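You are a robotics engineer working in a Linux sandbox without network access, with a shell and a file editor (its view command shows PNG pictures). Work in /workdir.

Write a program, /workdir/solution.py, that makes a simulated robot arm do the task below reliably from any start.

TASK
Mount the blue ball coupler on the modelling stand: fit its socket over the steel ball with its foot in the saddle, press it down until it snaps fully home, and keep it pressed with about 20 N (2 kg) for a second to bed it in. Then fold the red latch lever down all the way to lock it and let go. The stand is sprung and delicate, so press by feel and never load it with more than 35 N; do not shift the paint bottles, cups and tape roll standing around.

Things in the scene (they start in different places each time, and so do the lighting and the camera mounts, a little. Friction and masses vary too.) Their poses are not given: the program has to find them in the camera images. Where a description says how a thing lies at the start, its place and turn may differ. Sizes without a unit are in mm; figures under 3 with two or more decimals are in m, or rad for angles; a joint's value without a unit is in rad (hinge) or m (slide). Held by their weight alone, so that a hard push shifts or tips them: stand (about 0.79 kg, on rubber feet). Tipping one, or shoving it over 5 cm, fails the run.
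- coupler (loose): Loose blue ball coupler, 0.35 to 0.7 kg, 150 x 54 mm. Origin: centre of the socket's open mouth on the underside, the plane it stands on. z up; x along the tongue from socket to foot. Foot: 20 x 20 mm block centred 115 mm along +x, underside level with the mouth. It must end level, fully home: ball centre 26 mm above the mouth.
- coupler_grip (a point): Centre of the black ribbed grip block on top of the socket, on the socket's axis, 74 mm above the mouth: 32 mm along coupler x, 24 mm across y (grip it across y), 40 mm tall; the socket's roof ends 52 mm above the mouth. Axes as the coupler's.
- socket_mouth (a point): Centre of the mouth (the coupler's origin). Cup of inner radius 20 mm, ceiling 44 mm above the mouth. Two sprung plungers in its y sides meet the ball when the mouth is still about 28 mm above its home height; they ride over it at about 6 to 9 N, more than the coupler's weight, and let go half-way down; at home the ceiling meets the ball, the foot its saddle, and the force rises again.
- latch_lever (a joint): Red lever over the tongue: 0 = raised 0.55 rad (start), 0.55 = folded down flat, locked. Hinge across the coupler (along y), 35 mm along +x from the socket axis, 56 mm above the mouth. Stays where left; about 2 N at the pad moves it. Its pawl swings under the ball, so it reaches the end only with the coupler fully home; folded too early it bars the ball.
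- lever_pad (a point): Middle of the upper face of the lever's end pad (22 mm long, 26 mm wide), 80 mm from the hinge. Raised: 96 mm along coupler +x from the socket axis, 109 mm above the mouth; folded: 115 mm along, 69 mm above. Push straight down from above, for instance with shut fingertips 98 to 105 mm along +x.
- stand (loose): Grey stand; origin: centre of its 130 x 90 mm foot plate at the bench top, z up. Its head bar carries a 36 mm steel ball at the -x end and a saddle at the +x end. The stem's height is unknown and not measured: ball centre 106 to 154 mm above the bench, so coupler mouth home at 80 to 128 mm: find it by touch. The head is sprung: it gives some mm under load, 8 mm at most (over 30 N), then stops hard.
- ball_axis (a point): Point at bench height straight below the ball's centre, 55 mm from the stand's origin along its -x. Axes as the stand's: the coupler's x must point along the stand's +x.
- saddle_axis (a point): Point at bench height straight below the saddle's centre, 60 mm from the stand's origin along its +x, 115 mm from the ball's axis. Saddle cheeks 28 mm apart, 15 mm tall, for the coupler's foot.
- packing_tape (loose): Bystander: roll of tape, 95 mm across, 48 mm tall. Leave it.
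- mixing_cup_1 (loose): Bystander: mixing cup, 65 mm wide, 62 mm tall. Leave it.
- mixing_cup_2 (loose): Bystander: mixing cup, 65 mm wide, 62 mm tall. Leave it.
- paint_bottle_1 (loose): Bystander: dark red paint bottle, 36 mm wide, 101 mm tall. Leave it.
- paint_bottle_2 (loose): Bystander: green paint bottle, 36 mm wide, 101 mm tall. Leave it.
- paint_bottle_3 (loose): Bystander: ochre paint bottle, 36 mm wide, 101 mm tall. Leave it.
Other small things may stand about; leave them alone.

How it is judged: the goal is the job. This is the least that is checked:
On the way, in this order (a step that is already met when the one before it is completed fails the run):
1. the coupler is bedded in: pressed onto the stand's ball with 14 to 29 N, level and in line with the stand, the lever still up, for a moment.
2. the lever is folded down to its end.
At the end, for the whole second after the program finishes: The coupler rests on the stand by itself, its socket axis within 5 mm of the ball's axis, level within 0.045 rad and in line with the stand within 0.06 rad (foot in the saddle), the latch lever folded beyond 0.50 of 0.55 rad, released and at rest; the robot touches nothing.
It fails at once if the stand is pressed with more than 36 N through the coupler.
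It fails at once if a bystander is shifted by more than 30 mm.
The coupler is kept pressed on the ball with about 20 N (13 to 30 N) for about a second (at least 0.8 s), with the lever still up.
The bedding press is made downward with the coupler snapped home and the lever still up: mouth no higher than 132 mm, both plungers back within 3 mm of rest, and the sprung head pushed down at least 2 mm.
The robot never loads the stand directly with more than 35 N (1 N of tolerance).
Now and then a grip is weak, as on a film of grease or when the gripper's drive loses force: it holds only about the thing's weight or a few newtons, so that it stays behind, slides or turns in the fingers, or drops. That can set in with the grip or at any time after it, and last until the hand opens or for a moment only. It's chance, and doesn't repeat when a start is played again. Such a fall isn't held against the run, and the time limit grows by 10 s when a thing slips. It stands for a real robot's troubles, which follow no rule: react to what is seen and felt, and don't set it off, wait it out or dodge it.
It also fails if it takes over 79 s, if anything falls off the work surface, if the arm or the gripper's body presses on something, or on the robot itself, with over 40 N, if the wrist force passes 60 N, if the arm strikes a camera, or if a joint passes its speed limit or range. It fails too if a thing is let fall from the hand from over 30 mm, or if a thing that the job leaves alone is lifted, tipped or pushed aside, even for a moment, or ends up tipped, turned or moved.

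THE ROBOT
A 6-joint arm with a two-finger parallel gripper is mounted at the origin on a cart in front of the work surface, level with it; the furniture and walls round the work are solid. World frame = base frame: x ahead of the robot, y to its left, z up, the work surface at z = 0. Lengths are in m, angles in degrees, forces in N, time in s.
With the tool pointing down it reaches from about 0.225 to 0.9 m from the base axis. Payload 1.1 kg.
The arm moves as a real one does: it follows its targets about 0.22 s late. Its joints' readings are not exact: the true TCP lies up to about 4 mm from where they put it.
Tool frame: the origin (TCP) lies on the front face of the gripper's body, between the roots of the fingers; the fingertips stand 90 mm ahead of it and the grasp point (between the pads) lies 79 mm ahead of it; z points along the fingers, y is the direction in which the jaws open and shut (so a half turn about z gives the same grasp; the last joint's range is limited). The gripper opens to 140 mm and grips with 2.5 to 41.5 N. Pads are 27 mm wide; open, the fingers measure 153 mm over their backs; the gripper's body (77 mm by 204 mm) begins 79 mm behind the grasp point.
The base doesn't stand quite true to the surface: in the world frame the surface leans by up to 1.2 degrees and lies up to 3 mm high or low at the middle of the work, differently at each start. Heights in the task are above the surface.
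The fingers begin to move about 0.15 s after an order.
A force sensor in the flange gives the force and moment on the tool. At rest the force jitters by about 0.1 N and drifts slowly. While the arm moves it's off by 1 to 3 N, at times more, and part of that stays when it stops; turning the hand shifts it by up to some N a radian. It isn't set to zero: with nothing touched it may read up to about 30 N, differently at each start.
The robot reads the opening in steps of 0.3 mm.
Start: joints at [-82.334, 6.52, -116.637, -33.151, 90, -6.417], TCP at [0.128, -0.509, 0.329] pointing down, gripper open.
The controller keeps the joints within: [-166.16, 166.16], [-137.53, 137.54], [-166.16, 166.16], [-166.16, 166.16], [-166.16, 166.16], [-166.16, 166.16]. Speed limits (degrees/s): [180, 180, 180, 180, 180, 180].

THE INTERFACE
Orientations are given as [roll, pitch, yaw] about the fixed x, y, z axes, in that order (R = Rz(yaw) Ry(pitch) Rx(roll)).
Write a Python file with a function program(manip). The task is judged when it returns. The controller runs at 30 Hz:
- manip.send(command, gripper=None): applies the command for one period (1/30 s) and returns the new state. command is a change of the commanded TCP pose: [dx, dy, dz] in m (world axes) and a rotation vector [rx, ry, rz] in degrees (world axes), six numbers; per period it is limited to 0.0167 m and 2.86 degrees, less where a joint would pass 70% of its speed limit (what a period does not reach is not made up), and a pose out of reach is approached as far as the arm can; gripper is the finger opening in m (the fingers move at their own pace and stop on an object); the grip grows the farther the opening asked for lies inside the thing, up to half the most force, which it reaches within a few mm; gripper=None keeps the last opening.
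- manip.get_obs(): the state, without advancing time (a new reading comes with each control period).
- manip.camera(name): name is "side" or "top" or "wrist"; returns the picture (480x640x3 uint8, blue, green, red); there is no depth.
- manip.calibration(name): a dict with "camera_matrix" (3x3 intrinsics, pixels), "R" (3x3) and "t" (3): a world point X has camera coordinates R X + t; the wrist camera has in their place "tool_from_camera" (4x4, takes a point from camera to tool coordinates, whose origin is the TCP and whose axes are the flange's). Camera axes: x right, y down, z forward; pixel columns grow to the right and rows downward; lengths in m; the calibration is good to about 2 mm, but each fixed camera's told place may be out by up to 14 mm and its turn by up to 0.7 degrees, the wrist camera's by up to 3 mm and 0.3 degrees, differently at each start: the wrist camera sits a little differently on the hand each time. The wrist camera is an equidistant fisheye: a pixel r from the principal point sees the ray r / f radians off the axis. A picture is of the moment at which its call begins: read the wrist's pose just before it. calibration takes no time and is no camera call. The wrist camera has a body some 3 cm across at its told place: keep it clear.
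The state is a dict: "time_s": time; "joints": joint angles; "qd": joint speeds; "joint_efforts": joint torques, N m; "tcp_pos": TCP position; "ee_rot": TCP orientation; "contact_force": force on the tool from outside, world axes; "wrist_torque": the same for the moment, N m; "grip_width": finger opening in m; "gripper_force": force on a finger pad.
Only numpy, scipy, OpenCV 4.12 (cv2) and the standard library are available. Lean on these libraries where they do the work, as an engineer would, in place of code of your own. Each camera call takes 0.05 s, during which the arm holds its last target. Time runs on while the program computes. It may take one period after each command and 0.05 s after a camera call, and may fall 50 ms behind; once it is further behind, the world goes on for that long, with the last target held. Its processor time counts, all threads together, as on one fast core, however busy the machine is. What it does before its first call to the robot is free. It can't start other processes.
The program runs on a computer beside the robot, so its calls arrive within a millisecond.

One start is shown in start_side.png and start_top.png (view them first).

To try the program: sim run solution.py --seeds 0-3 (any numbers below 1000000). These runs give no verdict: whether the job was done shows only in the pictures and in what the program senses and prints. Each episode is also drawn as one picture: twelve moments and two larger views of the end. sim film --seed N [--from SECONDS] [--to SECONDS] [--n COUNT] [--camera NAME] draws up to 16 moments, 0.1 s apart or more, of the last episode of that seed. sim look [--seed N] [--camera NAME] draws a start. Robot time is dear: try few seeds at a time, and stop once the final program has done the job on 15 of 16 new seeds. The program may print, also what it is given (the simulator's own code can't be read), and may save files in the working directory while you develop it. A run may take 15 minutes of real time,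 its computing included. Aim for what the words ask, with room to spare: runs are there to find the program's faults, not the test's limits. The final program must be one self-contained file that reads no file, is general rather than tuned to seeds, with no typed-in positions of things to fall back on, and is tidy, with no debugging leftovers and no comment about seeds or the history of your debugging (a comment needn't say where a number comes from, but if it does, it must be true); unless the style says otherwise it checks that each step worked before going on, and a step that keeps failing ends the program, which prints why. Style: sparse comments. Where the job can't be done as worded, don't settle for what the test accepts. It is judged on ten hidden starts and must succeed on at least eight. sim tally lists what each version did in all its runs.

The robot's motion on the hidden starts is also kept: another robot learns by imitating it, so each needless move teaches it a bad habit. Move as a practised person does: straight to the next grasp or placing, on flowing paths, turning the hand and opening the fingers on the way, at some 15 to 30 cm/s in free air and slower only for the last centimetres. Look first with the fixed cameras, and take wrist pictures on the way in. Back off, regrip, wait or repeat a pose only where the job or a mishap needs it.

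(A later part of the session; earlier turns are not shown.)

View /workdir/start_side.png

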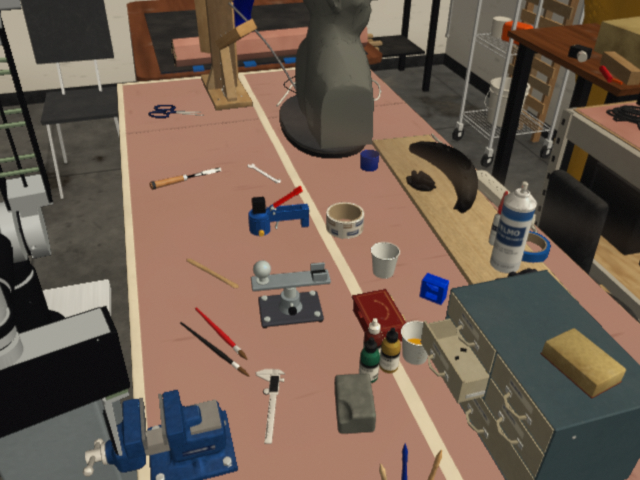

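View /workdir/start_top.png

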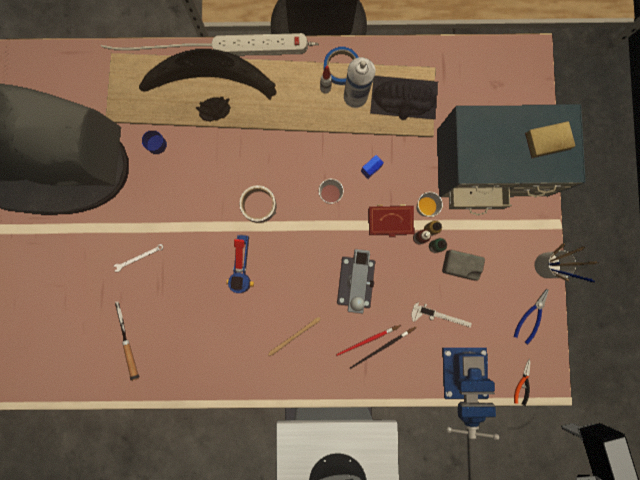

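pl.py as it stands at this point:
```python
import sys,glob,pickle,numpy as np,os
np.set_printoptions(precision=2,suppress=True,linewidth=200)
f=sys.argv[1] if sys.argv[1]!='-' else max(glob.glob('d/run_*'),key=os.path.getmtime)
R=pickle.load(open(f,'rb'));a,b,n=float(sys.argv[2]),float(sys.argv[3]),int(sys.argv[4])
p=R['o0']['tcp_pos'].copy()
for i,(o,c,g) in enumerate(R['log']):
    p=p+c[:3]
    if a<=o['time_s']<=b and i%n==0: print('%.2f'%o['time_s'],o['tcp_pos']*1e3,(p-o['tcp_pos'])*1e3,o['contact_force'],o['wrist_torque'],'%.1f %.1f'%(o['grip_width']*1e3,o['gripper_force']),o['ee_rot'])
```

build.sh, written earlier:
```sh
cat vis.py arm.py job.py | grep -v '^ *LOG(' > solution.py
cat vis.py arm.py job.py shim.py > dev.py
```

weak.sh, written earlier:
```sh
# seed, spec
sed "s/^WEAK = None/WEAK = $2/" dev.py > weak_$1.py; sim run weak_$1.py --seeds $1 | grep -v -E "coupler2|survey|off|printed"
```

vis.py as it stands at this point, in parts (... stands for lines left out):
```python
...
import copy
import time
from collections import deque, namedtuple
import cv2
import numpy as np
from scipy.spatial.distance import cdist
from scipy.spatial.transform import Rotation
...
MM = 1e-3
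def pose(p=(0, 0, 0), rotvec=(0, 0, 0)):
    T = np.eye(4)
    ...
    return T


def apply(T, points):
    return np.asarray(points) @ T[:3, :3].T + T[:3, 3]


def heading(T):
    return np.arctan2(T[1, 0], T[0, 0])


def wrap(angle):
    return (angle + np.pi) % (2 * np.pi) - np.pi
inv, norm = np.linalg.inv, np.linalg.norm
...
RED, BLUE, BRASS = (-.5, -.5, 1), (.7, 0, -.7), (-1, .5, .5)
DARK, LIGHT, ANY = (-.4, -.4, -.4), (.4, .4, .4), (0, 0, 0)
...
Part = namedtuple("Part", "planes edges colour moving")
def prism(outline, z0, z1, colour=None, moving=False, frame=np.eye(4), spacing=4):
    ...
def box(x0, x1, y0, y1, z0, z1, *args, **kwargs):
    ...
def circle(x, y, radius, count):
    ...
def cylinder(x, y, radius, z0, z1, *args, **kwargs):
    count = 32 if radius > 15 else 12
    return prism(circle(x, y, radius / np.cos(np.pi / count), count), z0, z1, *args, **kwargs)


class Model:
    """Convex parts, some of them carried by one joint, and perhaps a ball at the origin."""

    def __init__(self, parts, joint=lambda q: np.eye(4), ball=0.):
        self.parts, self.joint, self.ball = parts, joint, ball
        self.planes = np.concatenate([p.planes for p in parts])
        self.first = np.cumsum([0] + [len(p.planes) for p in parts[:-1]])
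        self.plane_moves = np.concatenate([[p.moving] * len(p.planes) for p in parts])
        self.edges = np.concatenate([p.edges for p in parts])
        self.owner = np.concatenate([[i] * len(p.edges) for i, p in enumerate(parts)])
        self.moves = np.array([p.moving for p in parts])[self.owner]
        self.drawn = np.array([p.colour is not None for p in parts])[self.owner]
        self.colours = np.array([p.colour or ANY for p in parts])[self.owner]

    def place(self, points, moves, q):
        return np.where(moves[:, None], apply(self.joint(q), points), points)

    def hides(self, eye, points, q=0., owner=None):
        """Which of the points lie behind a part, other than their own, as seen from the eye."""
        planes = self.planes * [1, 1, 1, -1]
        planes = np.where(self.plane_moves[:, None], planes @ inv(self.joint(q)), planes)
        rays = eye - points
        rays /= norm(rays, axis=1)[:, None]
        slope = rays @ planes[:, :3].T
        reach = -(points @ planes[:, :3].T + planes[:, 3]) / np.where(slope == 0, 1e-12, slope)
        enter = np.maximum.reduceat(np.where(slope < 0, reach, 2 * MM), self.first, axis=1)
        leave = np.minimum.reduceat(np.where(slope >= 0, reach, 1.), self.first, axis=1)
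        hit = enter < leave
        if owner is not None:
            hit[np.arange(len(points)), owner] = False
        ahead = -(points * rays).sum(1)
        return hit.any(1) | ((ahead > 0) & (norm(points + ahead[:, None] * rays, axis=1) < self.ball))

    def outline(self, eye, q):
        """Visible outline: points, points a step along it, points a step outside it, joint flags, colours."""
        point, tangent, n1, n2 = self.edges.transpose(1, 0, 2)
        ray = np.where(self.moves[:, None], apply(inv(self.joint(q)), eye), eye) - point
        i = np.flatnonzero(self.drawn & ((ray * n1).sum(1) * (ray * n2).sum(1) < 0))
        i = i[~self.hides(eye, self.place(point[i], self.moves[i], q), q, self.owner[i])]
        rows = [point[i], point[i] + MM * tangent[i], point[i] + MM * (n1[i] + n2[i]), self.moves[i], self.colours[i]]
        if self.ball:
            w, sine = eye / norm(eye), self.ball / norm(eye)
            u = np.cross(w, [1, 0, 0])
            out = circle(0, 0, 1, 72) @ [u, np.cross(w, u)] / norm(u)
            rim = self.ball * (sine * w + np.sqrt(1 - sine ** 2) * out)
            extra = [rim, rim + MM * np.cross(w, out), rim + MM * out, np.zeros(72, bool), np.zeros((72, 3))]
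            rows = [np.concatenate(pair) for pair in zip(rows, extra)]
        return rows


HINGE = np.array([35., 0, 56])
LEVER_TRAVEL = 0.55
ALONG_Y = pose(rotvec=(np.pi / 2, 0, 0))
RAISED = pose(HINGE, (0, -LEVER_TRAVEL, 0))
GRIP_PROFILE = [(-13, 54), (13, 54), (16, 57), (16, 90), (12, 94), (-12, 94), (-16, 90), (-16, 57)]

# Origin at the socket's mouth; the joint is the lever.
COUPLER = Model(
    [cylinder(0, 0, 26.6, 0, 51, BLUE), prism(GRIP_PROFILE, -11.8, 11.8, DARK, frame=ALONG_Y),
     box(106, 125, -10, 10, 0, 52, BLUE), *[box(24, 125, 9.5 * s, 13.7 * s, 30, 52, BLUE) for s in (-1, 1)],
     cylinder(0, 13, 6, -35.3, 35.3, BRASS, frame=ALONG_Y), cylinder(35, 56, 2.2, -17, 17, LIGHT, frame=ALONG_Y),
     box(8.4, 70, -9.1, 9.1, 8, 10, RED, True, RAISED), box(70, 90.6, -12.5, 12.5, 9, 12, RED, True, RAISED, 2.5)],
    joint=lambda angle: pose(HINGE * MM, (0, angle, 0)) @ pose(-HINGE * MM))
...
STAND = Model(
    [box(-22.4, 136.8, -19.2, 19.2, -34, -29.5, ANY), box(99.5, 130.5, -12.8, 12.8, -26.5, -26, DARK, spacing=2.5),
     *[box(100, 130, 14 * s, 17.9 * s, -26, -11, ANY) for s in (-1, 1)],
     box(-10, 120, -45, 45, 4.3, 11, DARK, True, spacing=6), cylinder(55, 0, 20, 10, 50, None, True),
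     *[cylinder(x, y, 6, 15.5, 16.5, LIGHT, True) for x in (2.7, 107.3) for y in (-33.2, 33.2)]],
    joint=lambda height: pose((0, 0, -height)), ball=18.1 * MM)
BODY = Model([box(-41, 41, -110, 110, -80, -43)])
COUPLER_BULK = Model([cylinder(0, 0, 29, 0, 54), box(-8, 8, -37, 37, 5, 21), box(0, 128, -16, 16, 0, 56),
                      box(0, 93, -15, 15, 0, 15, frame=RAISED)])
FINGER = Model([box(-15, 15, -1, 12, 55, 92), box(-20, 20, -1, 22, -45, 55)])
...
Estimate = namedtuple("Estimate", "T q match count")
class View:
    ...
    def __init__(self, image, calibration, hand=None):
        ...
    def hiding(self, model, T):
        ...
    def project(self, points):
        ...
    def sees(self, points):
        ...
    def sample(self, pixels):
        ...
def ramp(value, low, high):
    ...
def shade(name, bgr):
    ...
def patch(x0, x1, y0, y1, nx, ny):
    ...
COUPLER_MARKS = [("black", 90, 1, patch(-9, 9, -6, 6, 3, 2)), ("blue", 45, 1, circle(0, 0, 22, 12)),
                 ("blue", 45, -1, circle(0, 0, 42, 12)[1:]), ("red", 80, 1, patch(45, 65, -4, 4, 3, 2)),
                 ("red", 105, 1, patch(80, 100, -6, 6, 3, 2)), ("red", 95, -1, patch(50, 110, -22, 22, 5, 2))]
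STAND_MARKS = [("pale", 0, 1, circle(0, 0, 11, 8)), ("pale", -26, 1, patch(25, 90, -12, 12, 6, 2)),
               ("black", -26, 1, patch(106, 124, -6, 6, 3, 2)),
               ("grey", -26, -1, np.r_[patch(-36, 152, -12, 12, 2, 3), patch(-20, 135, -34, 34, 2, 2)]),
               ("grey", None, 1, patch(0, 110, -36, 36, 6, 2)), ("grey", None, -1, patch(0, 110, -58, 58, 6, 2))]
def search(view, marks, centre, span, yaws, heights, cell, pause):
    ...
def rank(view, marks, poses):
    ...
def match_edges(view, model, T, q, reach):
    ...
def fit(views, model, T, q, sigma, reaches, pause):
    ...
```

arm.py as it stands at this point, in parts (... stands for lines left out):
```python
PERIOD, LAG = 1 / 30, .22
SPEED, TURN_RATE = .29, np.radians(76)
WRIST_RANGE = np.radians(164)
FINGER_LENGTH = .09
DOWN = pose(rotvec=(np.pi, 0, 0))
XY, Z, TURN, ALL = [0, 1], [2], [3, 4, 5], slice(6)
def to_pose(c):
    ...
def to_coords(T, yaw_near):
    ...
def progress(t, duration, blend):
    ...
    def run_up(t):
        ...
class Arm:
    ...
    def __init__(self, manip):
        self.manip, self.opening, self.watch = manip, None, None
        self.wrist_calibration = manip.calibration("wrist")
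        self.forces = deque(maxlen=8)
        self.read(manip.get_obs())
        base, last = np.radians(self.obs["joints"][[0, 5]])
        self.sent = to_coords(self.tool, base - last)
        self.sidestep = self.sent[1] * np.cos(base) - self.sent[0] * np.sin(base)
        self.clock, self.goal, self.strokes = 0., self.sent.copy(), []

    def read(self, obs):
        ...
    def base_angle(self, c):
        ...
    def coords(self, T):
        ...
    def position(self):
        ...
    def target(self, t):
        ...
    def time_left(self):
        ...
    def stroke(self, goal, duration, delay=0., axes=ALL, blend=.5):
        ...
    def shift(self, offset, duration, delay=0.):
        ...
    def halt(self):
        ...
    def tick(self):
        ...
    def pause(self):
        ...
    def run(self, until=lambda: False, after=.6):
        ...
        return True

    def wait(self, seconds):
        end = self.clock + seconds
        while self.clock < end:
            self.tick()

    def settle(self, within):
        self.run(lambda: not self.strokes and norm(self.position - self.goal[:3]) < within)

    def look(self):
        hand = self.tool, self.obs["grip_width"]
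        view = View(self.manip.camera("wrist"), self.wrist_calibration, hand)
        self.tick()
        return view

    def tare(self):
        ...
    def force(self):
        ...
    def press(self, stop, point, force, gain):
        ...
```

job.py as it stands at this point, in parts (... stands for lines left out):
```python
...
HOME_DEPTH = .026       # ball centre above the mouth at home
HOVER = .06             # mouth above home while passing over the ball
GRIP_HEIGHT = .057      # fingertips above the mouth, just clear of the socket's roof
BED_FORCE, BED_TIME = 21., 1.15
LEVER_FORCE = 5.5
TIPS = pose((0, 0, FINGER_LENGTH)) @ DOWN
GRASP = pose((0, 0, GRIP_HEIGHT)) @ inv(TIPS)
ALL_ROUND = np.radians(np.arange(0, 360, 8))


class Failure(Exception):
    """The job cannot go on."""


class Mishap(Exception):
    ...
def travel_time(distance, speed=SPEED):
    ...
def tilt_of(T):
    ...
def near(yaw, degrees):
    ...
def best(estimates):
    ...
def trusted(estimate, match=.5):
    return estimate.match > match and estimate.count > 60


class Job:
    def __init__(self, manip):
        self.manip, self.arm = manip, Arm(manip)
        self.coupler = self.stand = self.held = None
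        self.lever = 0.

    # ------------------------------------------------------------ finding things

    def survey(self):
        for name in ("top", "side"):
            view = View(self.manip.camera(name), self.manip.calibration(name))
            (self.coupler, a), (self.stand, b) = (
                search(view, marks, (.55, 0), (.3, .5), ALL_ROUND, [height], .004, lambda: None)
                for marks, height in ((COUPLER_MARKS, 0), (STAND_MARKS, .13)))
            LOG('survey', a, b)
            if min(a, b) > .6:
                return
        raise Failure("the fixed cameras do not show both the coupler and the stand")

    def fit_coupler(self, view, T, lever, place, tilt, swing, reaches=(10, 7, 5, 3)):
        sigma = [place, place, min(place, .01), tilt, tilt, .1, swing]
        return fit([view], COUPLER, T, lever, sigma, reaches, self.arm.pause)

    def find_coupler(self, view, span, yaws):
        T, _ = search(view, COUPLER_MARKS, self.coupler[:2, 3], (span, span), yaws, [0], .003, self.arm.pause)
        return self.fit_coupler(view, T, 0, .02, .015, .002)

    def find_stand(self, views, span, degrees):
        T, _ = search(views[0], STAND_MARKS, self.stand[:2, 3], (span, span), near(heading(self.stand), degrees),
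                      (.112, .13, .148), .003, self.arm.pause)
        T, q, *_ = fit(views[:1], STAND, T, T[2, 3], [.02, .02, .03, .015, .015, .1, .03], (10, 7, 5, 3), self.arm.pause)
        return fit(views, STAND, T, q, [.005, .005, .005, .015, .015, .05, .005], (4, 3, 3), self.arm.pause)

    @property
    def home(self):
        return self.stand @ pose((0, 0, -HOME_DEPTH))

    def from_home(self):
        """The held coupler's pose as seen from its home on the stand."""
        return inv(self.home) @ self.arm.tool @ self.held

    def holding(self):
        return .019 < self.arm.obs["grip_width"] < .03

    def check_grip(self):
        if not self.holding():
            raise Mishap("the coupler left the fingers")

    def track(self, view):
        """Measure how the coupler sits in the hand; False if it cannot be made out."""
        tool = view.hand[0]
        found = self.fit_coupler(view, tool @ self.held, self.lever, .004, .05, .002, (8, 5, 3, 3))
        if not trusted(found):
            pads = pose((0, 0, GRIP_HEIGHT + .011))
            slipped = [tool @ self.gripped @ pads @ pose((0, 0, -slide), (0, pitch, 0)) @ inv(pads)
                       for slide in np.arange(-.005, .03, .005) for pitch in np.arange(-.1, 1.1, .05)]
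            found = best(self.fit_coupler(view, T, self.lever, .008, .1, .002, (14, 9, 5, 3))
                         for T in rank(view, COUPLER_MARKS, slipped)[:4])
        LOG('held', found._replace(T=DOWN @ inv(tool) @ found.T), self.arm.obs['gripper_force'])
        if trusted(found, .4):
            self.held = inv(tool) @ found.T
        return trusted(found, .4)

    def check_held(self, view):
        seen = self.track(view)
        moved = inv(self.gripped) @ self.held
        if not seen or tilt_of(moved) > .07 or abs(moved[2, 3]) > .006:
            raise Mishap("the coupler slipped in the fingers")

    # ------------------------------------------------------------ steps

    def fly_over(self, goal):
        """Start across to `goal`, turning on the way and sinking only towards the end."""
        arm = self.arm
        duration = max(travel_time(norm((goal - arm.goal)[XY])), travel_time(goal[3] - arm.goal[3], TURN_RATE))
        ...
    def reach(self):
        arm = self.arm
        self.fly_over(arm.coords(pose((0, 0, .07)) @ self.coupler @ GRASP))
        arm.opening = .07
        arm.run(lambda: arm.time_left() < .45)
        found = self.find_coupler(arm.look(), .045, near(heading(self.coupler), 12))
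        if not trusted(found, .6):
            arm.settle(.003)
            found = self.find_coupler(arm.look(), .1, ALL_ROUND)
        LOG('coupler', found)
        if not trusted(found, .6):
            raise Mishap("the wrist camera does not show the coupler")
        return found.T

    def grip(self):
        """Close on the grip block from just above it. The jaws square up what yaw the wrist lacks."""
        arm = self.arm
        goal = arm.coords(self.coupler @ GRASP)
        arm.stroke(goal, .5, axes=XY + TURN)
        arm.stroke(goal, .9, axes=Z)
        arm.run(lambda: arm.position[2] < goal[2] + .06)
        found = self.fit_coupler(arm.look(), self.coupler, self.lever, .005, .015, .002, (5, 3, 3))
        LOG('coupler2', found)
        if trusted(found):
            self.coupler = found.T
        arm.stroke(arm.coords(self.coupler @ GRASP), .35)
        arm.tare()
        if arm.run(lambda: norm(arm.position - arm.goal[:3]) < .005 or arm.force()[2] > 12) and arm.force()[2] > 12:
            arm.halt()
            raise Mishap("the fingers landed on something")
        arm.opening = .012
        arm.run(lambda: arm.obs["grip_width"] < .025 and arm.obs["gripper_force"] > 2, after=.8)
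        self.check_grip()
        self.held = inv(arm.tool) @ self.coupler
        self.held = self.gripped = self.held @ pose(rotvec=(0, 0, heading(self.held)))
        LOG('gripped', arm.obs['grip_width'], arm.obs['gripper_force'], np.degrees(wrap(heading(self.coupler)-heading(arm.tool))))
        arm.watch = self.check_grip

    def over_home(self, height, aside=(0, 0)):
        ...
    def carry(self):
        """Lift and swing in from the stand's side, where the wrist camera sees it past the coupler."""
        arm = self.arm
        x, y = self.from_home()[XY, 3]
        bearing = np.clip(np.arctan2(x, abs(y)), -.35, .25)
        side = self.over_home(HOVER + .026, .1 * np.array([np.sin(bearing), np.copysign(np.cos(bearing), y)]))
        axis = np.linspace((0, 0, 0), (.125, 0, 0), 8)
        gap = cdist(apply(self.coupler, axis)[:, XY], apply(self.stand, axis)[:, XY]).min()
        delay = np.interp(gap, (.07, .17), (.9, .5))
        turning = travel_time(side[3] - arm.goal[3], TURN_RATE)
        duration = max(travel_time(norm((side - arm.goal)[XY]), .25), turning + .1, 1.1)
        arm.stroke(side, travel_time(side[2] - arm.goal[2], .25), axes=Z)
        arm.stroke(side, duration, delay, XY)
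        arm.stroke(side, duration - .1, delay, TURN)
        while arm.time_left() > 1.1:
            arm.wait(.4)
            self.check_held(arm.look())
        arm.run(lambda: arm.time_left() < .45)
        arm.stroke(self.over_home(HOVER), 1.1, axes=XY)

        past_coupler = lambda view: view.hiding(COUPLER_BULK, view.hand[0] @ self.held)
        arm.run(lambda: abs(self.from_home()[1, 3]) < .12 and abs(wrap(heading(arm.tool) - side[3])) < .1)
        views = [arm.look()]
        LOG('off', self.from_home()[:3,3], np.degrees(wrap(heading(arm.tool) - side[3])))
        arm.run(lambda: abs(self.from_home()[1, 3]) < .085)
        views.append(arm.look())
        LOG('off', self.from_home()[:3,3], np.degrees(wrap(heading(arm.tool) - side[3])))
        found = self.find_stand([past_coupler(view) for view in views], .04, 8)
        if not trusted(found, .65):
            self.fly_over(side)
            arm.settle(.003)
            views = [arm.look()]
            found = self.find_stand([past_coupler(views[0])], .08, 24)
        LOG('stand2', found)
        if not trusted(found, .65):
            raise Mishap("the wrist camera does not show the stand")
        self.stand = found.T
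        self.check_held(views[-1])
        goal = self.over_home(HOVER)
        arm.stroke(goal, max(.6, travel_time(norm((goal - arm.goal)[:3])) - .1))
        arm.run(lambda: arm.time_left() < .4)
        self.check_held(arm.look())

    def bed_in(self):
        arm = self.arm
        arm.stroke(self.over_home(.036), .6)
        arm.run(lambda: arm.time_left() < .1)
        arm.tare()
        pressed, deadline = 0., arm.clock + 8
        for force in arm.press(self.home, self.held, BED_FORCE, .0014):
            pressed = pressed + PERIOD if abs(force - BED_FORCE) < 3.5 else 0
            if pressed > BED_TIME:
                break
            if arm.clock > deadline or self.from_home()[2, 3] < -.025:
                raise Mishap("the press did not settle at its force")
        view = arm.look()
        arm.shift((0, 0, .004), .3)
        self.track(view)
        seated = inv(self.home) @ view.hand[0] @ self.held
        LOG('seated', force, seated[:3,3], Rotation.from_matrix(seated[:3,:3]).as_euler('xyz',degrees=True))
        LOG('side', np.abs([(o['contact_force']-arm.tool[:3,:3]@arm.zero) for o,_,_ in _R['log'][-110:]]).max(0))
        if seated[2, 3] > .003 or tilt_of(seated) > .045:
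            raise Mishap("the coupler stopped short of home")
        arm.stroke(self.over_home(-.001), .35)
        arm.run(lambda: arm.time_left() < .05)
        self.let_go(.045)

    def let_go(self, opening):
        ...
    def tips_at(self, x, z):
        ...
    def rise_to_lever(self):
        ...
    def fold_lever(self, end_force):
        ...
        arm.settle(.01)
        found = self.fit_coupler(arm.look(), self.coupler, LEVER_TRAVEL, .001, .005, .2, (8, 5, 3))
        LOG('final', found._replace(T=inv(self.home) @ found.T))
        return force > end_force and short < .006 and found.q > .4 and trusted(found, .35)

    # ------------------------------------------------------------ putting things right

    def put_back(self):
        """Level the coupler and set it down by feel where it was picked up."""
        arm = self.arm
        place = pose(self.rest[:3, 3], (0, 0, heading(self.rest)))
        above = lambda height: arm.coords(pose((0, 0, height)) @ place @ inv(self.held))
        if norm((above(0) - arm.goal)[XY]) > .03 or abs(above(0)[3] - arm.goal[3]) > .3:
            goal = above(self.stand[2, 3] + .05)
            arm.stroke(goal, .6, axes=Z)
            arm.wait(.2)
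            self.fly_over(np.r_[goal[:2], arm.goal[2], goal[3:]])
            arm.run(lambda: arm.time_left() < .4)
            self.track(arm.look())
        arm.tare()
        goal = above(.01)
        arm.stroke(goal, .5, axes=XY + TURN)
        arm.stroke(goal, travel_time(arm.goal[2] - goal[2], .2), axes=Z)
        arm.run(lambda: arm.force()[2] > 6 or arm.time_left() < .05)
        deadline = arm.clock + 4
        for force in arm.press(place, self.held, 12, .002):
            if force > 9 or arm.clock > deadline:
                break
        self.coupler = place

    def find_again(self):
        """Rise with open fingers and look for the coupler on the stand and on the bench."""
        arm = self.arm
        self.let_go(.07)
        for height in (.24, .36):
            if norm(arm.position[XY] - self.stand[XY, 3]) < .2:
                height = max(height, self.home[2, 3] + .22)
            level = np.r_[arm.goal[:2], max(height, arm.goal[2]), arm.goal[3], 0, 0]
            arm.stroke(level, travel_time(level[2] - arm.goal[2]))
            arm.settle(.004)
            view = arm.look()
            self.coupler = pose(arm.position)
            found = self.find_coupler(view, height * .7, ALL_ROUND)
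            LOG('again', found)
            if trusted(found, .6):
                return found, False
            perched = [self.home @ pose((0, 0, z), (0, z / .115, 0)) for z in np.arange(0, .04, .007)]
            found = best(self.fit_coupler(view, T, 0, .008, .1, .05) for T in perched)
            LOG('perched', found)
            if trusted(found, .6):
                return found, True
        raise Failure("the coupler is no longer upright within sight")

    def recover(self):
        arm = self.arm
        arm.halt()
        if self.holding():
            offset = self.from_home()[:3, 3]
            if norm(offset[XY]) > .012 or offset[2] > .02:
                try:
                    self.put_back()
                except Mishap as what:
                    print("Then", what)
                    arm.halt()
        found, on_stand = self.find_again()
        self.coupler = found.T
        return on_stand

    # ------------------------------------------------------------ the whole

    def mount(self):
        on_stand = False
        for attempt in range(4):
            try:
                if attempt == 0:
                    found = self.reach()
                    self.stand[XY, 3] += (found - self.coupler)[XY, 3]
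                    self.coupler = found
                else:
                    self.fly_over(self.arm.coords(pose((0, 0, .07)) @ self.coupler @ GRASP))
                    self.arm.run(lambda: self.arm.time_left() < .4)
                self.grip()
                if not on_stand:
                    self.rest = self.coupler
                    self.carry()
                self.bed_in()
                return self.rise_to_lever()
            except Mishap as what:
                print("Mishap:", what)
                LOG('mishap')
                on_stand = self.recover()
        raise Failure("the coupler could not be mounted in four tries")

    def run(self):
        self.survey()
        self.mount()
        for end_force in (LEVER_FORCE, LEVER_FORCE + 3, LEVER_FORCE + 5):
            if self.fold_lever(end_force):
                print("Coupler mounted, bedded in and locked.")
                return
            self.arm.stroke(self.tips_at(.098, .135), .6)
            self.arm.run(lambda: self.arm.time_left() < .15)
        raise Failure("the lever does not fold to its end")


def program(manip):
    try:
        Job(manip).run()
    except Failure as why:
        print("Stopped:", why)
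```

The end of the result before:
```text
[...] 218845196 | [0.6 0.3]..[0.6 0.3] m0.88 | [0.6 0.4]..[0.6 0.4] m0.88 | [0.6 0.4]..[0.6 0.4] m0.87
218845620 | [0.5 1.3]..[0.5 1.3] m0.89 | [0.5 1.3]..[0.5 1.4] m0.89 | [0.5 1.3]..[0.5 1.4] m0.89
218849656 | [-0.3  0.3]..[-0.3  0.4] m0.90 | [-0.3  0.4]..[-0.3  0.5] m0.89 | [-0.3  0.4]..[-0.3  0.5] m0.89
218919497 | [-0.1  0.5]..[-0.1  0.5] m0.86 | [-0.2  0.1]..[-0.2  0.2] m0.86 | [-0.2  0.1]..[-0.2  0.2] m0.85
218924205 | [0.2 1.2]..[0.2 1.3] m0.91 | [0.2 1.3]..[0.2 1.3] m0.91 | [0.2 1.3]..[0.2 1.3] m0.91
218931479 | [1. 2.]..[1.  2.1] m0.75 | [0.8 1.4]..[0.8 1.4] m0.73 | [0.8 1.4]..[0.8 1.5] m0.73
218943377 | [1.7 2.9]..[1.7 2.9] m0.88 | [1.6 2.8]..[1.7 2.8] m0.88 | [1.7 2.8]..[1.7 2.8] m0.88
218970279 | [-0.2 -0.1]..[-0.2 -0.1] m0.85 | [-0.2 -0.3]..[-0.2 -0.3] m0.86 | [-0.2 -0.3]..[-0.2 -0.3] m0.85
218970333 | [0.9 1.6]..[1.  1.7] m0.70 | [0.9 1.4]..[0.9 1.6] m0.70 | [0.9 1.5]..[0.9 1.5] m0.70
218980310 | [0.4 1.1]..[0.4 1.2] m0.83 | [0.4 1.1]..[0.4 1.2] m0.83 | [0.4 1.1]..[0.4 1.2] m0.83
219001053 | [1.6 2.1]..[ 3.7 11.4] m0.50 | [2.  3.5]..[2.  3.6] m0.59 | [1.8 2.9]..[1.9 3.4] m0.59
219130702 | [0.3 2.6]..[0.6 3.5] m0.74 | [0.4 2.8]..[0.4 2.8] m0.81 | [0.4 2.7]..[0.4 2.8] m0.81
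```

```bash
cd /workdir; python3 - <<'E'
s=open('vis.py').read()
s=s.replace('''def heading(T):''','''def pitch_about(point, angle):
    return pose(point, (0, angle, 0)) @ pose(-np.asarray(point))


def heading(T):''')
s=s.replace("joint=lambda angle: pose(HINGE * MM, (0, angle, 0)) @ pose(-HINGE * MM))","joint=lambda angle: pitch_about(HINGE * MM, angle))")
open('vis.py','w').write(s)

s=open('arm.py').read()
s=s.replace("    def settle(self",'''    def follow(self, path, duration, limit):
        """Move along path(0..1), a tool pose, giving up if the force passes the limit."""
        self.halt()
        start = self.clock
        while self.clock - start < duration and norm(self.force()) < limit:
            self.goal = self.coords(path(progress(self.clock + PERIOD - start, duration, duration / 3)))
            self.tick()

    def settle(self''')
s=s.replace("        self.clock, self.goal, self.strokes = 0., self.sent.copy(), []","        self.clock, self.looked, self.goal, self.strokes = 0., 0., self.sent.copy(), []")
s=s.replace("""self.wrist_calibration, hand)
""","""self.wrist_calibration, hand)
        self.looked = self.clock
""")
open('arm.py','w').write(s)

s=open('job.py').read()
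def rep(a,b,new):
    global s
    i=s.index(a);j=s.index(b,i);s=s[:i]+new+s[j:]
rep("    def fit_coupler","    @property",'''    def fit_coupler(self, view, T, lever, place, tilt, swing, reaches=(10, 7, 5, 3)):
        sigma = [place, place, min(place, .01), tilt, tilt, .1, swing]
        return fit([view], COUPLER, T, lever, sigma, reaches, self.arm.pause)

    def find_coupler(self, view, span, yaws, levers=(0,), swing=.002):
        T, _ = search(view, COUPLER_MARKS, self.coupler[XY, 3], (span, span), yaws, [0], .003, self.arm.pause)
        return best(self.fit_coupler(view, T, lever, .02, .015, swing) for lever in levers)

    def find_stand(self, views, span, degrees):
        views = [view.hiding(COUPLER_BULK, view.hand[0] @ self.held) for view in views]
        T, _ = search(views[0], STAND_MARKS, self.stand[XY, 3], (span, span), near(heading(self.stand), degrees),
                      (.112, .13, .148), .003, self.arm.pause)
        for stem, reaches in ((.02, (12, 9)), (.005, (7, 5)), (.005, (4, 3, 3))):
            found = fit(views, STAND, T, T[2, 3], [.02, .02, .03, .012, .012, .1, stem], reaches, self.arm.pause)
            T = found.T
        return found

''')
rep("            pads = pose(","            found = best(self.fit_coupler(view, T, self.lever, .008",'''            slipped = [tool @ pitch_about(PADS, -pitch) @ self.gripped @ pose((0, 0, -slide))
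                       for slide in np.arange(-.005, .03, .005) for pitch in np.arange(-.1, 1.4, .05)]
''')
rep("    def check_held","    # ------------------------------------------------------------ steps",'''    def check_held(self):
        view = self.arm.look()
        seen = self.track(view)
        moved = inv(self.gripped) @ self.held
        if not seen or tilt_of(moved) > .07 or abs(moved[2, 3]) > .006:
            raise Mishap("the coupler slipped in the fingers")
        return view

    def carry_until(self, condition):
        arm = self.arm
        while arm.run(lambda: condition() or arm.clock > arm.looked + .35) and arm.strokes and not condition():
            self.check_held()

''')
rep("        while arm.time_left() > 1.1:","    def bed_in",'''        self.carry_until(lambda: arm.time_left() < .45)
        arm.stroke(self.over_home(HOVER), 1.1, axes=XY)

        views = []
        for distance in (.12, .085):
            self.carry_until(lambda: abs(self.from_home()[1, 3]) < distance
                             and abs(wrap(heading(arm.tool) - side[3])) < .1)
            LOG('off', self.from_home()[:3,3], np.degrees(wrap(heading(arm.tool) - side[3])))
            views.append(self.check_held())
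        found = self.find_stand(views, .04, 8)
        if not trusted(found, .6):
            self.fly_over(side)
            arm.settle(.003)
            found = self.find_stand([self.check_held()], .08, 24)
        LOG('stand2', found)
        if not trusted(found, .6):
            raise Mishap("the wrist camera does not show the stand")
        self.stand = found.T
        goal = self.over_home(HOVER)
        arm.stroke(goal, max(.6, travel_time(norm((goal - arm.goal)[:3])) - .1))
        self.carry_until(lambda: arm.time_left() < .3)

''')
s=s.replace('''        arm.stroke(self.over_home(.036), .6)
        arm.run(lambda: arm.time_left() < .1)
''','''        arm.stroke(self.over_home(.036), .6)
        self.carry_until(lambda: arm.time_left() < .1)
''')
s=s.replace('''        self.held = self.gripped = self.held @ pose(rotvec=(0, 0, heading(self.held)))
''','''        self.held = self.gripped = self.held @ pose(rotvec=(0, 0, heading(self.held)))
        arm.looked = arm.clock
''')
s=s.replace("ALL_ROUND =","PADS = np.array([0, 0, .079])\nFOOT_EDGE = np.array([.125, 0, 0])\nALL_ROUND =")
rep("    def put_back","    def run(self)",'''    def put_back(self):
        """Return a slipped coupler to where it lay: foot down first, then rolled level about the foot."""
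        arm = self.arm
        place = pose(self.coupler[:3, 3], (0, 0, heading(self.coupler)))

        def standing(share):
            droop = max(np.arcsin(self.held[2, 0]), 0)
            pads = apply(place @ pitch_about(FOOT_EDGE, droop * (1 - share)) @ inv(self.held), PADS)
            return pose(pads + PADS, (0, 0, heading(place))) @ DOWN

        goal = arm.coords(standing(0))
        if norm((arm.coords(place @ GRASP) - arm.goal)[XY]) > .03 or abs(goal[3] - arm.goal[3]) > .3:
            goal[2] = max(goal[2] + self.stand[2, 3] + .035, arm.goal[2])
            arm.stroke(goal, travel_time(goal[2] - arm.goal[2]), axes=Z)
            if norm(self.from_home()[XY, 3]) < .1:
                arm.run(after=0)
            self.fly_over(goal)
            arm.run(lambda: arm.time_left() < .3)
        self.track(arm.look())
        arm.tare()
        self.fly_over(arm.coords(pose((0, 0, .002)) @ standing(0)))
        arm.run(lambda: arm.force()[2] > 8, after=.1)
        arm.follow(standing, .2 + 1.5 * max(self.held[2, 0], 0), 20)
        deadline = arm.clock + 4
        for force in arm.press(arm.tool @ TIPS, TIPS, 12, .003):
            if force > 9 or arm.clock > deadline:
                break

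    def find_again(self):
        """Rise with open fingers and look for the coupler; True if it sits on the stand's ball."""
        arm = self.arm
        for height in (.24, .38):
            if norm(arm.position[XY] - self.stand[XY, 3]) < .12:
                height = max(height, self.home[2, 3] + .22)
            level = np.r_[arm.goal[XY], max(height, arm.goal[2]), arm.goal[3], 0, 0]
            arm.stroke(level, travel_time(level[2] - arm.goal[2]))
            arm.settle(.004)
            view = arm.look()
            self.coupler = pose(arm.position)
            found = self.find_coupler(view, height * .7, ALL_ROUND, (0, .15, .3, .5), .1)
            LOG('again', found)
            on_stand = not trusted(found, .6)
            if on_stand:
                perches = [self.home @ pitch_about(FOOT_EDGE, angle) for angle in np.arange(0, .31, .05)]
                found = best(self.fit_coupler(view, T, 0, .008, .1, .05) for T in perches)
                LOG('perched', found)
            if trusted(found, .6):
                self.coupler, self.lever = found.T, max(found.q, 0)
                return on_stand
            arm.opening = .14
        raise Failure("the coupler is no longer upright within sight")

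    def raise_lever(self):
        """Pinch the pad of a lever that a fall has knocked down and swing it back up."""
        arm, down = self.arm, self.lever
        pad = apply(COUPLER.joint(down), apply(RAISED, (80, 0, 13)) * MM)
        pinch = pose(pad - [0, 0, .009]) @ inv(TIPS)
        self.fly_over(arm.coords(self.coupler @ pose((0, 0, .04)) @ pinch))
        arm.opening = .05
        arm.run(lambda: arm.time_left() < .2)
        arm.stroke(arm.coords(self.coupler @ pinch), .6)
        arm.settle(.003)
        arm.tare()
        arm.opening = .015
        arm.run(lambda: arm.obs["gripper_force"] > 5, after=.8)
        arm.follow(lambda share: self.coupler @ COUPLER.joint(-share * (down + .02)) @ pinch, .5 + 2 * down, 15)
        arm.wait(.3)
        self.let_go(.07)
        arm.stroke(arm.coords(self.coupler @ pose((0, 0, .1)) @ GRASP), .7, axes=Z)
        arm.stroke(arm.coords(self.coupler @ GRASP), .8, .3, XY + TURN)
        arm.run(after=0)

    def recover(self):
        """Get the coupler resting by itself with its lever up; True if it rests on the stand."""
        arm = self.arm
        arm.halt()
        if self.holding() and self.from_home()[2, 3] + norm(self.from_home()[XY, 3]) * 2 > .03:
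            try:
                self.put_back()
            except Mishap as what:
                print("Mishap:", what)
                arm.halt()
        self.let_go(.07)
        for _ in range(3):
            on_stand = self.find_again()
            if self.lever < .08:
                return on_stand
            self.raise_lever()
        raise Failure("the lever was knocked down and will not come back up")

    # ------------------------------------------------------------ the whole

    def mount(self):
        on_stand = False
        for attempt in range(4):
            try:
                if attempt == 0:
                    self.reach()
                else:
                    self.fly_over(self.arm.coords(pose((0, 0, .07)) @ self.coupler @ GRASP))
                    self.arm.opening = .07
                    self.arm.run(lambda: self.arm.time_left() < .4)
                self.grip()
                if not on_stand:
                    self.carry()
                self.bed_in()
                return self.rise_to_lever()
            except Mishap as what:
                print("Mishap:", what)
                LOG('mishap')
                on_stand = self.recover()
        raise Failure("the coupler could not be mounted in four tries")

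''')
s=s.replace("""        return found.T

    def grip""","""        self.stand[XY, 3] += (found.T - self.coupler)[XY, 3]    # the fixed camera is off alike for both
        self.coupler = found.T

    def grip""")
open('job.py','w').write(s)
E
sh build.sh; sed -i 's/coupler2|survey/coupler2|side|survey/' weak.sh; sh weak.sh 40 "('gripped',1.0,99,.0238)"; sh weak.sh 41 "('gripped',0,99,.0240)";  sh weak.sh 42 "('gripped',1.6,99,.0241)"
```

```text
seed 40: ran (26.22 s, 0.14 s of it while the program computed)
  peaks (forces smoothed over 0.04 s; joint_speed as a share of its limit): {'wrist_N': 20.28, 'joint_speed': 0.27}
    4.33 coupler [539.7 270.1   1. ] rpy [ -0.09   0.36 -36.01] q 0.0001 m 0.75 n 191
    5.67 gripped 0.0249 5.5846 0.0231
    6.12 held [  -0.1    3.1 -145.8] rpy [ 0.74 -0.16  0.73] q 0.0001 m 0.60 n 124 20.748
    6.51 held [  -0.1    3.1 -145.7] rpy [ 0.8  -0.18  0.77] q 0.0001 m 0.62 n 129 20.7478
    6.86 held [  -0.1    3.1 -145.7] rpy [ 0.8  -0.15  0.79] q 0.0001 m 0.62 n 130 20.747
    7.38 held [ -28.2    3.  -144.2] rpy [ 0.29 23.59  0.19] q -0.0000 m 0.59 n 112 7.3839
    Mishap: the coupler slipped in the fingers
    7.38 mishap
    8.53 held [ -56.1    2.9 -127.5] rpy [ 0.05 51.06  0.13] q 0.0000 m 0.75 n 123 7.3462
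    12.84 again [537.7 272.6   1.1] rpy [ -0.4   -0.18 -36.  ] q 0.0280 m 0.87 n 215
    14.43 gripped 0.0249 2.9518 0.0106
    14.88 held [  -0.7    3.1 -146.4] rpy [0.51 0.16 0.48] q 0.0280 m 0.64 n 133 20.7452
    15.22 held [  -0.7    3.1 -146.4] rpy [0.51 0.13 0.46] q 0.0280 m 0.64 n 134 20.7444
    15.57 held [  -0.6    3.1 -146.2] rpy [0.53 0.12 0.48] q 0.0280 m 0.64 n 134 20.7444
    15.93 held [  -0.7    3.1 -146.2] rpy [0.59 0.14 0.54] q 0.0280 m 0.64 n 133 20.7444
    16.27 held [  -0.7    3.1 -146.4] rpy [0.54 0.14 0.48] q 0.0280 m 0.63 n 132 20.7448
    16.46 held [  -0.7    3.2 -146.4] rpy [0.55 0.14 0.49] q 0.0280 m 0.65 n 136 20.7444
    16.66 stand2 [455.1 -23.2 137.2] rpy [ -0.81   0.24 -19.66] q 0.1364 m 0.85 n 481
    16.81 held [  -0.8    3.2 -146.4] rpy [0.64 0.22 0.52] q 0.0280 m 0.62 n 129 20.7448
    17.19 held [  -0.7    3.2 -146.3] rpy [0.79 0.15 0.72] q 0.0280 m 0.63 n 132 20.7447
    17.54 held [  -0.7    3.2 -146.2] rpy [0.86 0.15 0.8 ] q 0.0280 m 0.62 n 129 20.7448
    21.02 held [   0.     3.2 -146.1] rpy [ 0.99 -0.53  0.83] q 0.0280 m 0.60 n 126 20.7496
    21.02 seated 21.0141 [ 0.0019  0.0009 -0.0036] [ 0.1103 -1.0266  0.3402]
    22.27 mounted [2.1 0.8 2.3] rpy [-0.77  0.06 -0.45] q 0.0199 m 0.83 n 202
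    23.94 lever [-2.9759 -0.108   7.1769] 0.0029
    24.93 final [2.  0.7 2.4] rpy [-0.76  0.03 -0.71] q 0.5034 m 0.55 n 72
    Coupler mounted, bedded in and locked.
    /workdir/d/run_219424879.pkl
seed 40 drawn, picture: /workdir/pics/film_22_40.png
1 run
seed 41: ran (25.89 s, 0.11 s of it while the program computed)
  peaks (forces smoothed over 0.04 s; joint_speed as a share of its limit): {'wrist_N': 22.62, 'joint_speed': 0.57}
    4.01 coupler [618.6 333.7   1.5] rpy [   0.53   -0.09 -106.73] q 0.0001 m 0.83 n 228
    5.39 gripped 0.0241 20.6214 0.0382
    5.84 held [  -1.9    1.1 -148.2] rpy [0.34 0.8  0.25] q 0.0001 m 0.61 n 121 1.7881
    6.36 held [  -3.    -1.5 -209.9] rpy [-0.06 -0.18 -0.49] q 0.0000 m 0.77 n 180 0.0
    Mishap: the coupler slipped in the fingers
    6.36 mishap
    7.01 held [ -67.    13.6 -110.7] rpy [-0.28 72.63 -8.25] q 0.0000 m 0.26 n 36 0.0
    11.19 again [618.6 334.6   1.9] rpy [   0.98   -0.63 -107.61] q 0.0191 m 0.79 n 217
    12.78 gripped 0.0249 2.706 -0.031
    13.22 held [   0.     0.5 -147.9] rpy [-0.07 -0.1   0.16] q 0.0191 m 0.64 n 127 20.74
    13.61 held [   0.1    0.4 -147.9] rpy [-0.33 -0.13 -0.09] q 0.0191 m 0.66 n 138 20.7407
    13.93 held [  -0.     0.5 -148. ] rpy [-0.04 -0.05  0.21] q 0.0191 m 0.64 n 128 20.7387
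    14.28 held [   0.1    0.5 -148. ] rpy [-0.14 -0.1   0.1 ] q 0.0191 m 0.63 n 132 20.737
    14.62 held [   0.1    0.5 -147.9] rpy [-0.05 -0.14  0.18] q 0.0191 m 0.63 n 126 20.7366
    15.01 held [   0.1    0.5 -148. ] rpy [-0.21 -0.12  0.02] q 0.0191 m 0.66 n 138 20.7378
    15.32 held [   0.1    0.5 -148. ] rpy [-0.1  -0.13  0.13] q 0.0191 m 0.64 n 129 20.7377
    15.47 held [   0.1    0.5 -148.1] rpy [-0.06 -0.14  0.18] q 0.0191 m 0.65 n 131 20.7398
    15.69 held [   0.2    0.5 -147.9] rpy [-0.34 -0.23 -0.11] q 0.0191 m 0.67 n 140 20.7407
    15.93 stand2 [454.6 -35.7 129.4] rpy [-1.62 -0.18 15.47] q 0.1254 m 0.87 n 472
    16.04 held [   0.1    0.5 -147.9] rpy [-0.5  -0.21 -0.3 ] q 0.0191 m 0.64 n 134 20.7403
    16.43 held [   0.2    0.5 -148. ] rpy [-0.44 -0.2  -0.22] q 0.0191 m 0.62 n 129 20.741
    16.74 held [   0.1    0.5 -148. ] rpy [-0.34 -0.16 -0.11] q 0.0191 m 0.60 n 125 20.7408
    20.32 held [   0.9    0.8 -147.8] rpy [ 0.21 -0.77  0.31] q 0.0191 m 0.64 n 128 20.7509
    20.32 seated 20.5291 [ 0.0018 -0.     -0.005 ] [ 0.4185 -0.9091  0.5789]
    21.54 mounted [1.8 0.2 0.1] rpy [ 0.62 -0.18 -0.52] q 0.0089 m 0.81 n 198
    23.61 lever [-3.14    0.5606  7.387 ] -0.0022
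    24.59 final [ 1.9 -0.2  0.2] rpy [ 0.61 -0.2  -0.29] q 0.5692 m 0.65 n 92
    Coupler mounted, bedded in and locked.
    /workdir/d/run_219484974.pkl
seed 41 drawn, picture: /workdir/pics/film_23_41.png
1 run
seed 42: ran (17.58 s, 0.12 s of it while the program computed)
  peaks (forces smoothed over 0.04 s; joint_speed as a share of its limit): {'wrist_N': 15.41, 'joint_speed': 0.41}
    4.02 coupler [534.1 384.2   8.9] rpy [ -0.9    0.21 168.8 ] q 0.0001 m 0.81 n 233
    5.40 gripped 0.0238 20.6343 -0.0264
    5.85 held [   0.     1.4 -147.7] rpy [-0.36 -0.    0.3 ] q 0.0001 m 0.60 n 126 20.6449
    6.20 held [   0.1    1.4 -147.6] rpy [-0.31 -0.05  0.33] q 0.0001 m 0.62 n 131 20.6461
    6.58 held [   0.1    1.4 -147.6] rpy [-0.43 -0.05  0.19] q 0.0001 m 0.63 n 132 20.6429
    6.90 held [   0.1    1.2 -147.7] rpy [-0.77 -0.09 -0.12] q 0.0001 m 0.62 n 131 20.6438
    7.28 held [   0.1    1.2 -147.7] rpy [-0.91 -0.08 -0.26] q 0.0001 m 0.61 n 129 2.1471
    7.77 held [ -60.2   -7.2 -112.6] rpy [ 3.34 67.25  8.61] q -0.0000 m 0.33 n 46 0.0
    Mishap: the coupler slipped in the fingers
    7.77 mishap
    9.72 held [   6.4    6.  -133.8] rpy [2.8  0.58 0.45] q 0.0000 m 0.06 n 11 0.0
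    14.50 again [479.1 280.5  -6.5] rpy [ -0.17   0.2  111.65] q 0.1878 m 0.08 n 23
    14.63 perched [537.9  86.7 118.5] rpy [0.35 5.44 8.  ] q 0.0000 m 0.50 n 1
    16.08 again [478.2 277.3   2.2] rpy [ -0.33   0.01 100.95] q 0.1579 m 0.17 n 47
    16.28 perched [548.8  97.9 110.8] rpy [-2.78  8.65  7.06] q 0.0000 m 0.14 n 7
    Stopped: the coupler is no longer upright within sight
    /workdir/d/run_219527881.pkl
seed 42 drawn, picture: /workdir/pics/film_24_42.png
1 run
```

View /workdir/pics/film_24_42.png

```bash
cd /workdir; python3 pl.py d/run_219424879.pkl 7.2 13 5 | cut -c1-140;  sim film --seed 40 --from 7 --to 13 --n 16 --camera side
```

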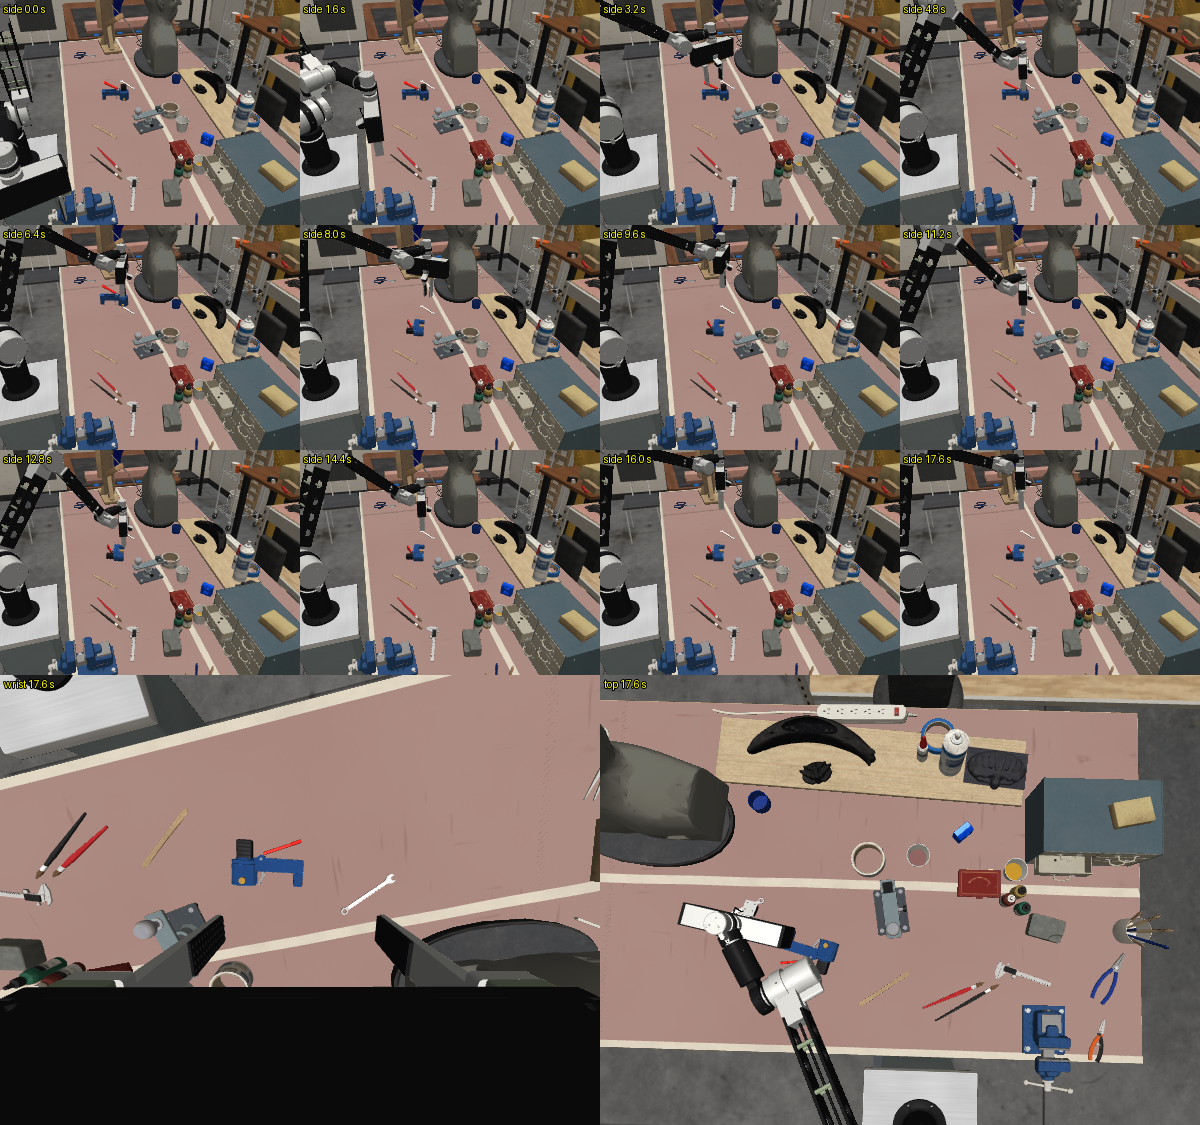

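```text
7.24 [497.72 129.08 338.31] [-12.69 -42.36  -0.91] [-3.42  0.51 -4.2 ] [-0.05  0.31 -0.02] 24.1 7.3 [179.87  -0.07 -25.9 ]
7.41 [488.23  97.29 338.81] [ -8.97 -29.62  -1.38] [-1.98  1.66 -3.58] [-0.12  0.04 -0.03] 24.1 7.4 [179.91  -0.22 -24.46]
7.58 [481.18  74.82 339.01] [ 1.26 -0.88  3.14] [-1.77  0.31 -4.3 ] [-0.23  0.08 -0.03] 24.1 7.4 [179.88  -0.27 -24.16]
7.74 [481.95  74.35 341.61] [13.6  25.45 12.3 ] [-2.58 -0.03 -5.19] [-0.18  0.16 -0.02] 24.1 7.4 [179.85  -0.18 -24.55]
7.91 [493.47  94.68 352.22] [22.97 46.34  6.87] [-2.37 -0.76 -3.07] [-0.14  0.06  0.  ] 24.1 7.4 [179.95  -0.31 -26.06]
8.07 [512.57 131.13 359.1 ] [25.74 53.03  0.05] [-1.47  0.08 -3.68] [-0.04  0.01  0.  ] 24.1 7.4 [-179.95   -0.32  -28.48]
8.24 [533.79 173.08 360.05] [24.05 49.6  -0.9 ] [-1.36  0.55 -3.96] [ 0.01 -0.01 -0.  ] 24.1 7.4 [-179.97   -0.18  -31.27]
8.46 [556.62 219.34 359.42] [12.35 25.3  -0.27] [-2.16  1.35 -4.22] [ 0.01 -0.01  0.  ] 24.1 7.4 [-179.96   -0.06  -34.25]
8.62 [566.28 239.18 359.24] [ 4.04  5.75 -0.43] [-2.21  1.31 -3.94] [ 0.14 -0.1   0.  ] 24.1 7.4 [-179.96   -0.05  -35.59]
8.79 [569.71 243.63 358.86] [12.84 -7.7  -8.43] [-1.79  1.19 -3.48] [-0.02 -0.01  0.01] 24.1 7.4 [-179.99   -0.04  -36.02]
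8.96 [580.05 237.97 352.6 ] [ 25.28 -18.81 -26.5 ] [-2.79  1.81 -2.44] [ 0.07  0.09 -0.01] 24.1 7.4 [-179.92   -0.08  -36.07]
9.12 [600.61 223.08 331.27] [ 18.86 -14.32 -38.11] [-1.83  1.08 -3.35] [-0.06 -0.03 -0.02] 24.1 7.4 [-179.96   -0.09  -36.21]
9.29 [616.91 211.33 300.97] [  4.04  -3.67 -40.77] [-2.06  0.19 -3.28] [-0.08 -0.13 -0.01] 24.1 7.4 [-179.96   -0.12  -36.33]
9.46 [621.5  207.61 268.15] [ -0.55   0.06 -32.52] [-1.01  0.1  -3.77] [-0.01 -0.    0.  ] 24.1 7.4 [179.97  -0.06 -36.32]
9.62 [621.8  207.03 241.55] [ -0.85   0.64 -14.55] [-2.04  0.53 -4.12] [-0.01 -0.01 -0.  ] 24.1 7.4 [179.87   0.03 -36.29]
9.79 [621.49 206.95 229.69] [-0.54  0.71 -3.05] [-1.52  0.45 -3.79] [-0.02  0.01 -0.01] 24.1 7.4 [179.91  -0.   -36.27]
9.96 [621.72 207.02 228.1 ] [-1.8   1.41 -3.66] [-1.37  1.02 -3.12] [-0.02  0.   -0.02] 24.1 7.4 [-179.93   -0.14  -36.26]
10.12 [620.41 207.47 225.65] [-9.32  7.41 -3.42] [-1.49  0.36 -3.3 ] [-0.08 -0.02 -0.01] 24.1 7.4 [-179.96   -0.11  -36.27]
10.29 [613.28 213.18 222.71] [-19.09  14.07  -7.23] [-0.97 -0.41 -1.55] [-0.34  0.01 -0.02] 24.1 8.2 [-179.96   -0.12  -36.29]
10.46 [598.38 224.66 217.83] [-21.48  15.25 -13.19] [-2.13  0.22  1.73] [-0.32  0.25 -0.05] 24.1 9.7 [-179.89   -0.17  -36.23]
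10.62 [581.09 237.69 208.21] [-19.84  13.68 -17.75] [-3.25  0.61  1.89] [-0.27  0.47 -0.1 ] 24.1 10.2 [-179.87   -0.14  -36.16]
10.79 [564.89 249.44 194.68] [-17.16  11.83 -21.28] [-4.67  1.5   3.17] [-0.1   0.82 -0.15] 24.1 10.3 [-179.88   -0.08  -36.15]
10.96 [550.58 259.55 177.42] [-11.69   8.18 -18.95] [-4.14  1.5   1.8 ] [ 0.04  0.64 -0.12] 24.1 7.8 [-179.98    0.02  -36.13]
11.12 [540.76 266.35 161.76] [-4.47  3.28 -8.55] [-3.15  1.84 -0.53] [ 0.17  0.34 -0.03] 24.1 7.4 [179.94   0.08 -36.11]
11.29 [537.14 269.04 154.77] [-0.93  0.66 -4.29] [-3.52  2.04  0.34] [ 0.2   0.38 -0.03] 24.1 7.4 [179.97   0.03 -36.16]
11.46 [537.1  269.77 154.13] [-3.2  -1.29 -5.11] [-13.31  -1.82  19.77] [-0.84  2.55  0.04] 24.1 13.5 [-179.8    -0.2   -36.17]
11.62 [536.29 269.18 152.35] [-2.39 -0.69 -3.33] [-1.55  1.01  1.67] [-0.03 -0.02 -0.02] 34.3 0.0 [-179.99   -0.17  -36.2 ]
11.79 [534.75 268.62 150.1 ] [-0.85 -0.13  3.66] [-1.9   0.52  2.42] [ 0.01 -0.   -0.  ] 65.9 0.0 [179.69   0.04 -36.2 ]
11.96 [533.53 268.18 152.27] [ 0.37  0.31 26.27] [-1.33  0.7   0.92] [ 0.   -0.03 -0.01] 69.8 0.0 [179.41   0.24 -36.2 ]
12.12 [533.06 268.05 172.61] [ 0.84  0.43 41.91] [-1.48  0.49  1.42] [-0.   -0.03 -0.01] 70.1 0.0 [179.45   0.24 -36.2 ]
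12.29 [533.86 268.41 206.01] [ 0.04  0.08 30.7 ] [-0.93  1.22  1.61] [ 0.   -0.03 -0.01] 70.1 0.0 [179.81   0.03 -36.2 ]
12.46 [534.13 268.55 231.43] [-0.23 -0.06  8.57] [-1.55  0.92  1.92] [-0.01 -0.03 -0.01] 70.1 0.0 [-179.9    -0.15  -36.2 ]
12.68 [533.63 268.39 238.56] [0.27 0.09 1.44] [-1.64  0.77  1.8 ] [ 0.   -0.01 -0.01] 70.1 0.0 [179.95  -0.03 -36.2 ]
12.84 [533.63 268.4  239.03] [0.27 0.09 0.97] [-1.39  0.84  1.61] [ 0.01 -0.01 -0.  ] 70.1 0.0 [179.91  -0.   -36.2 ]
picture: /workdir/pics/part_2_40.png
```

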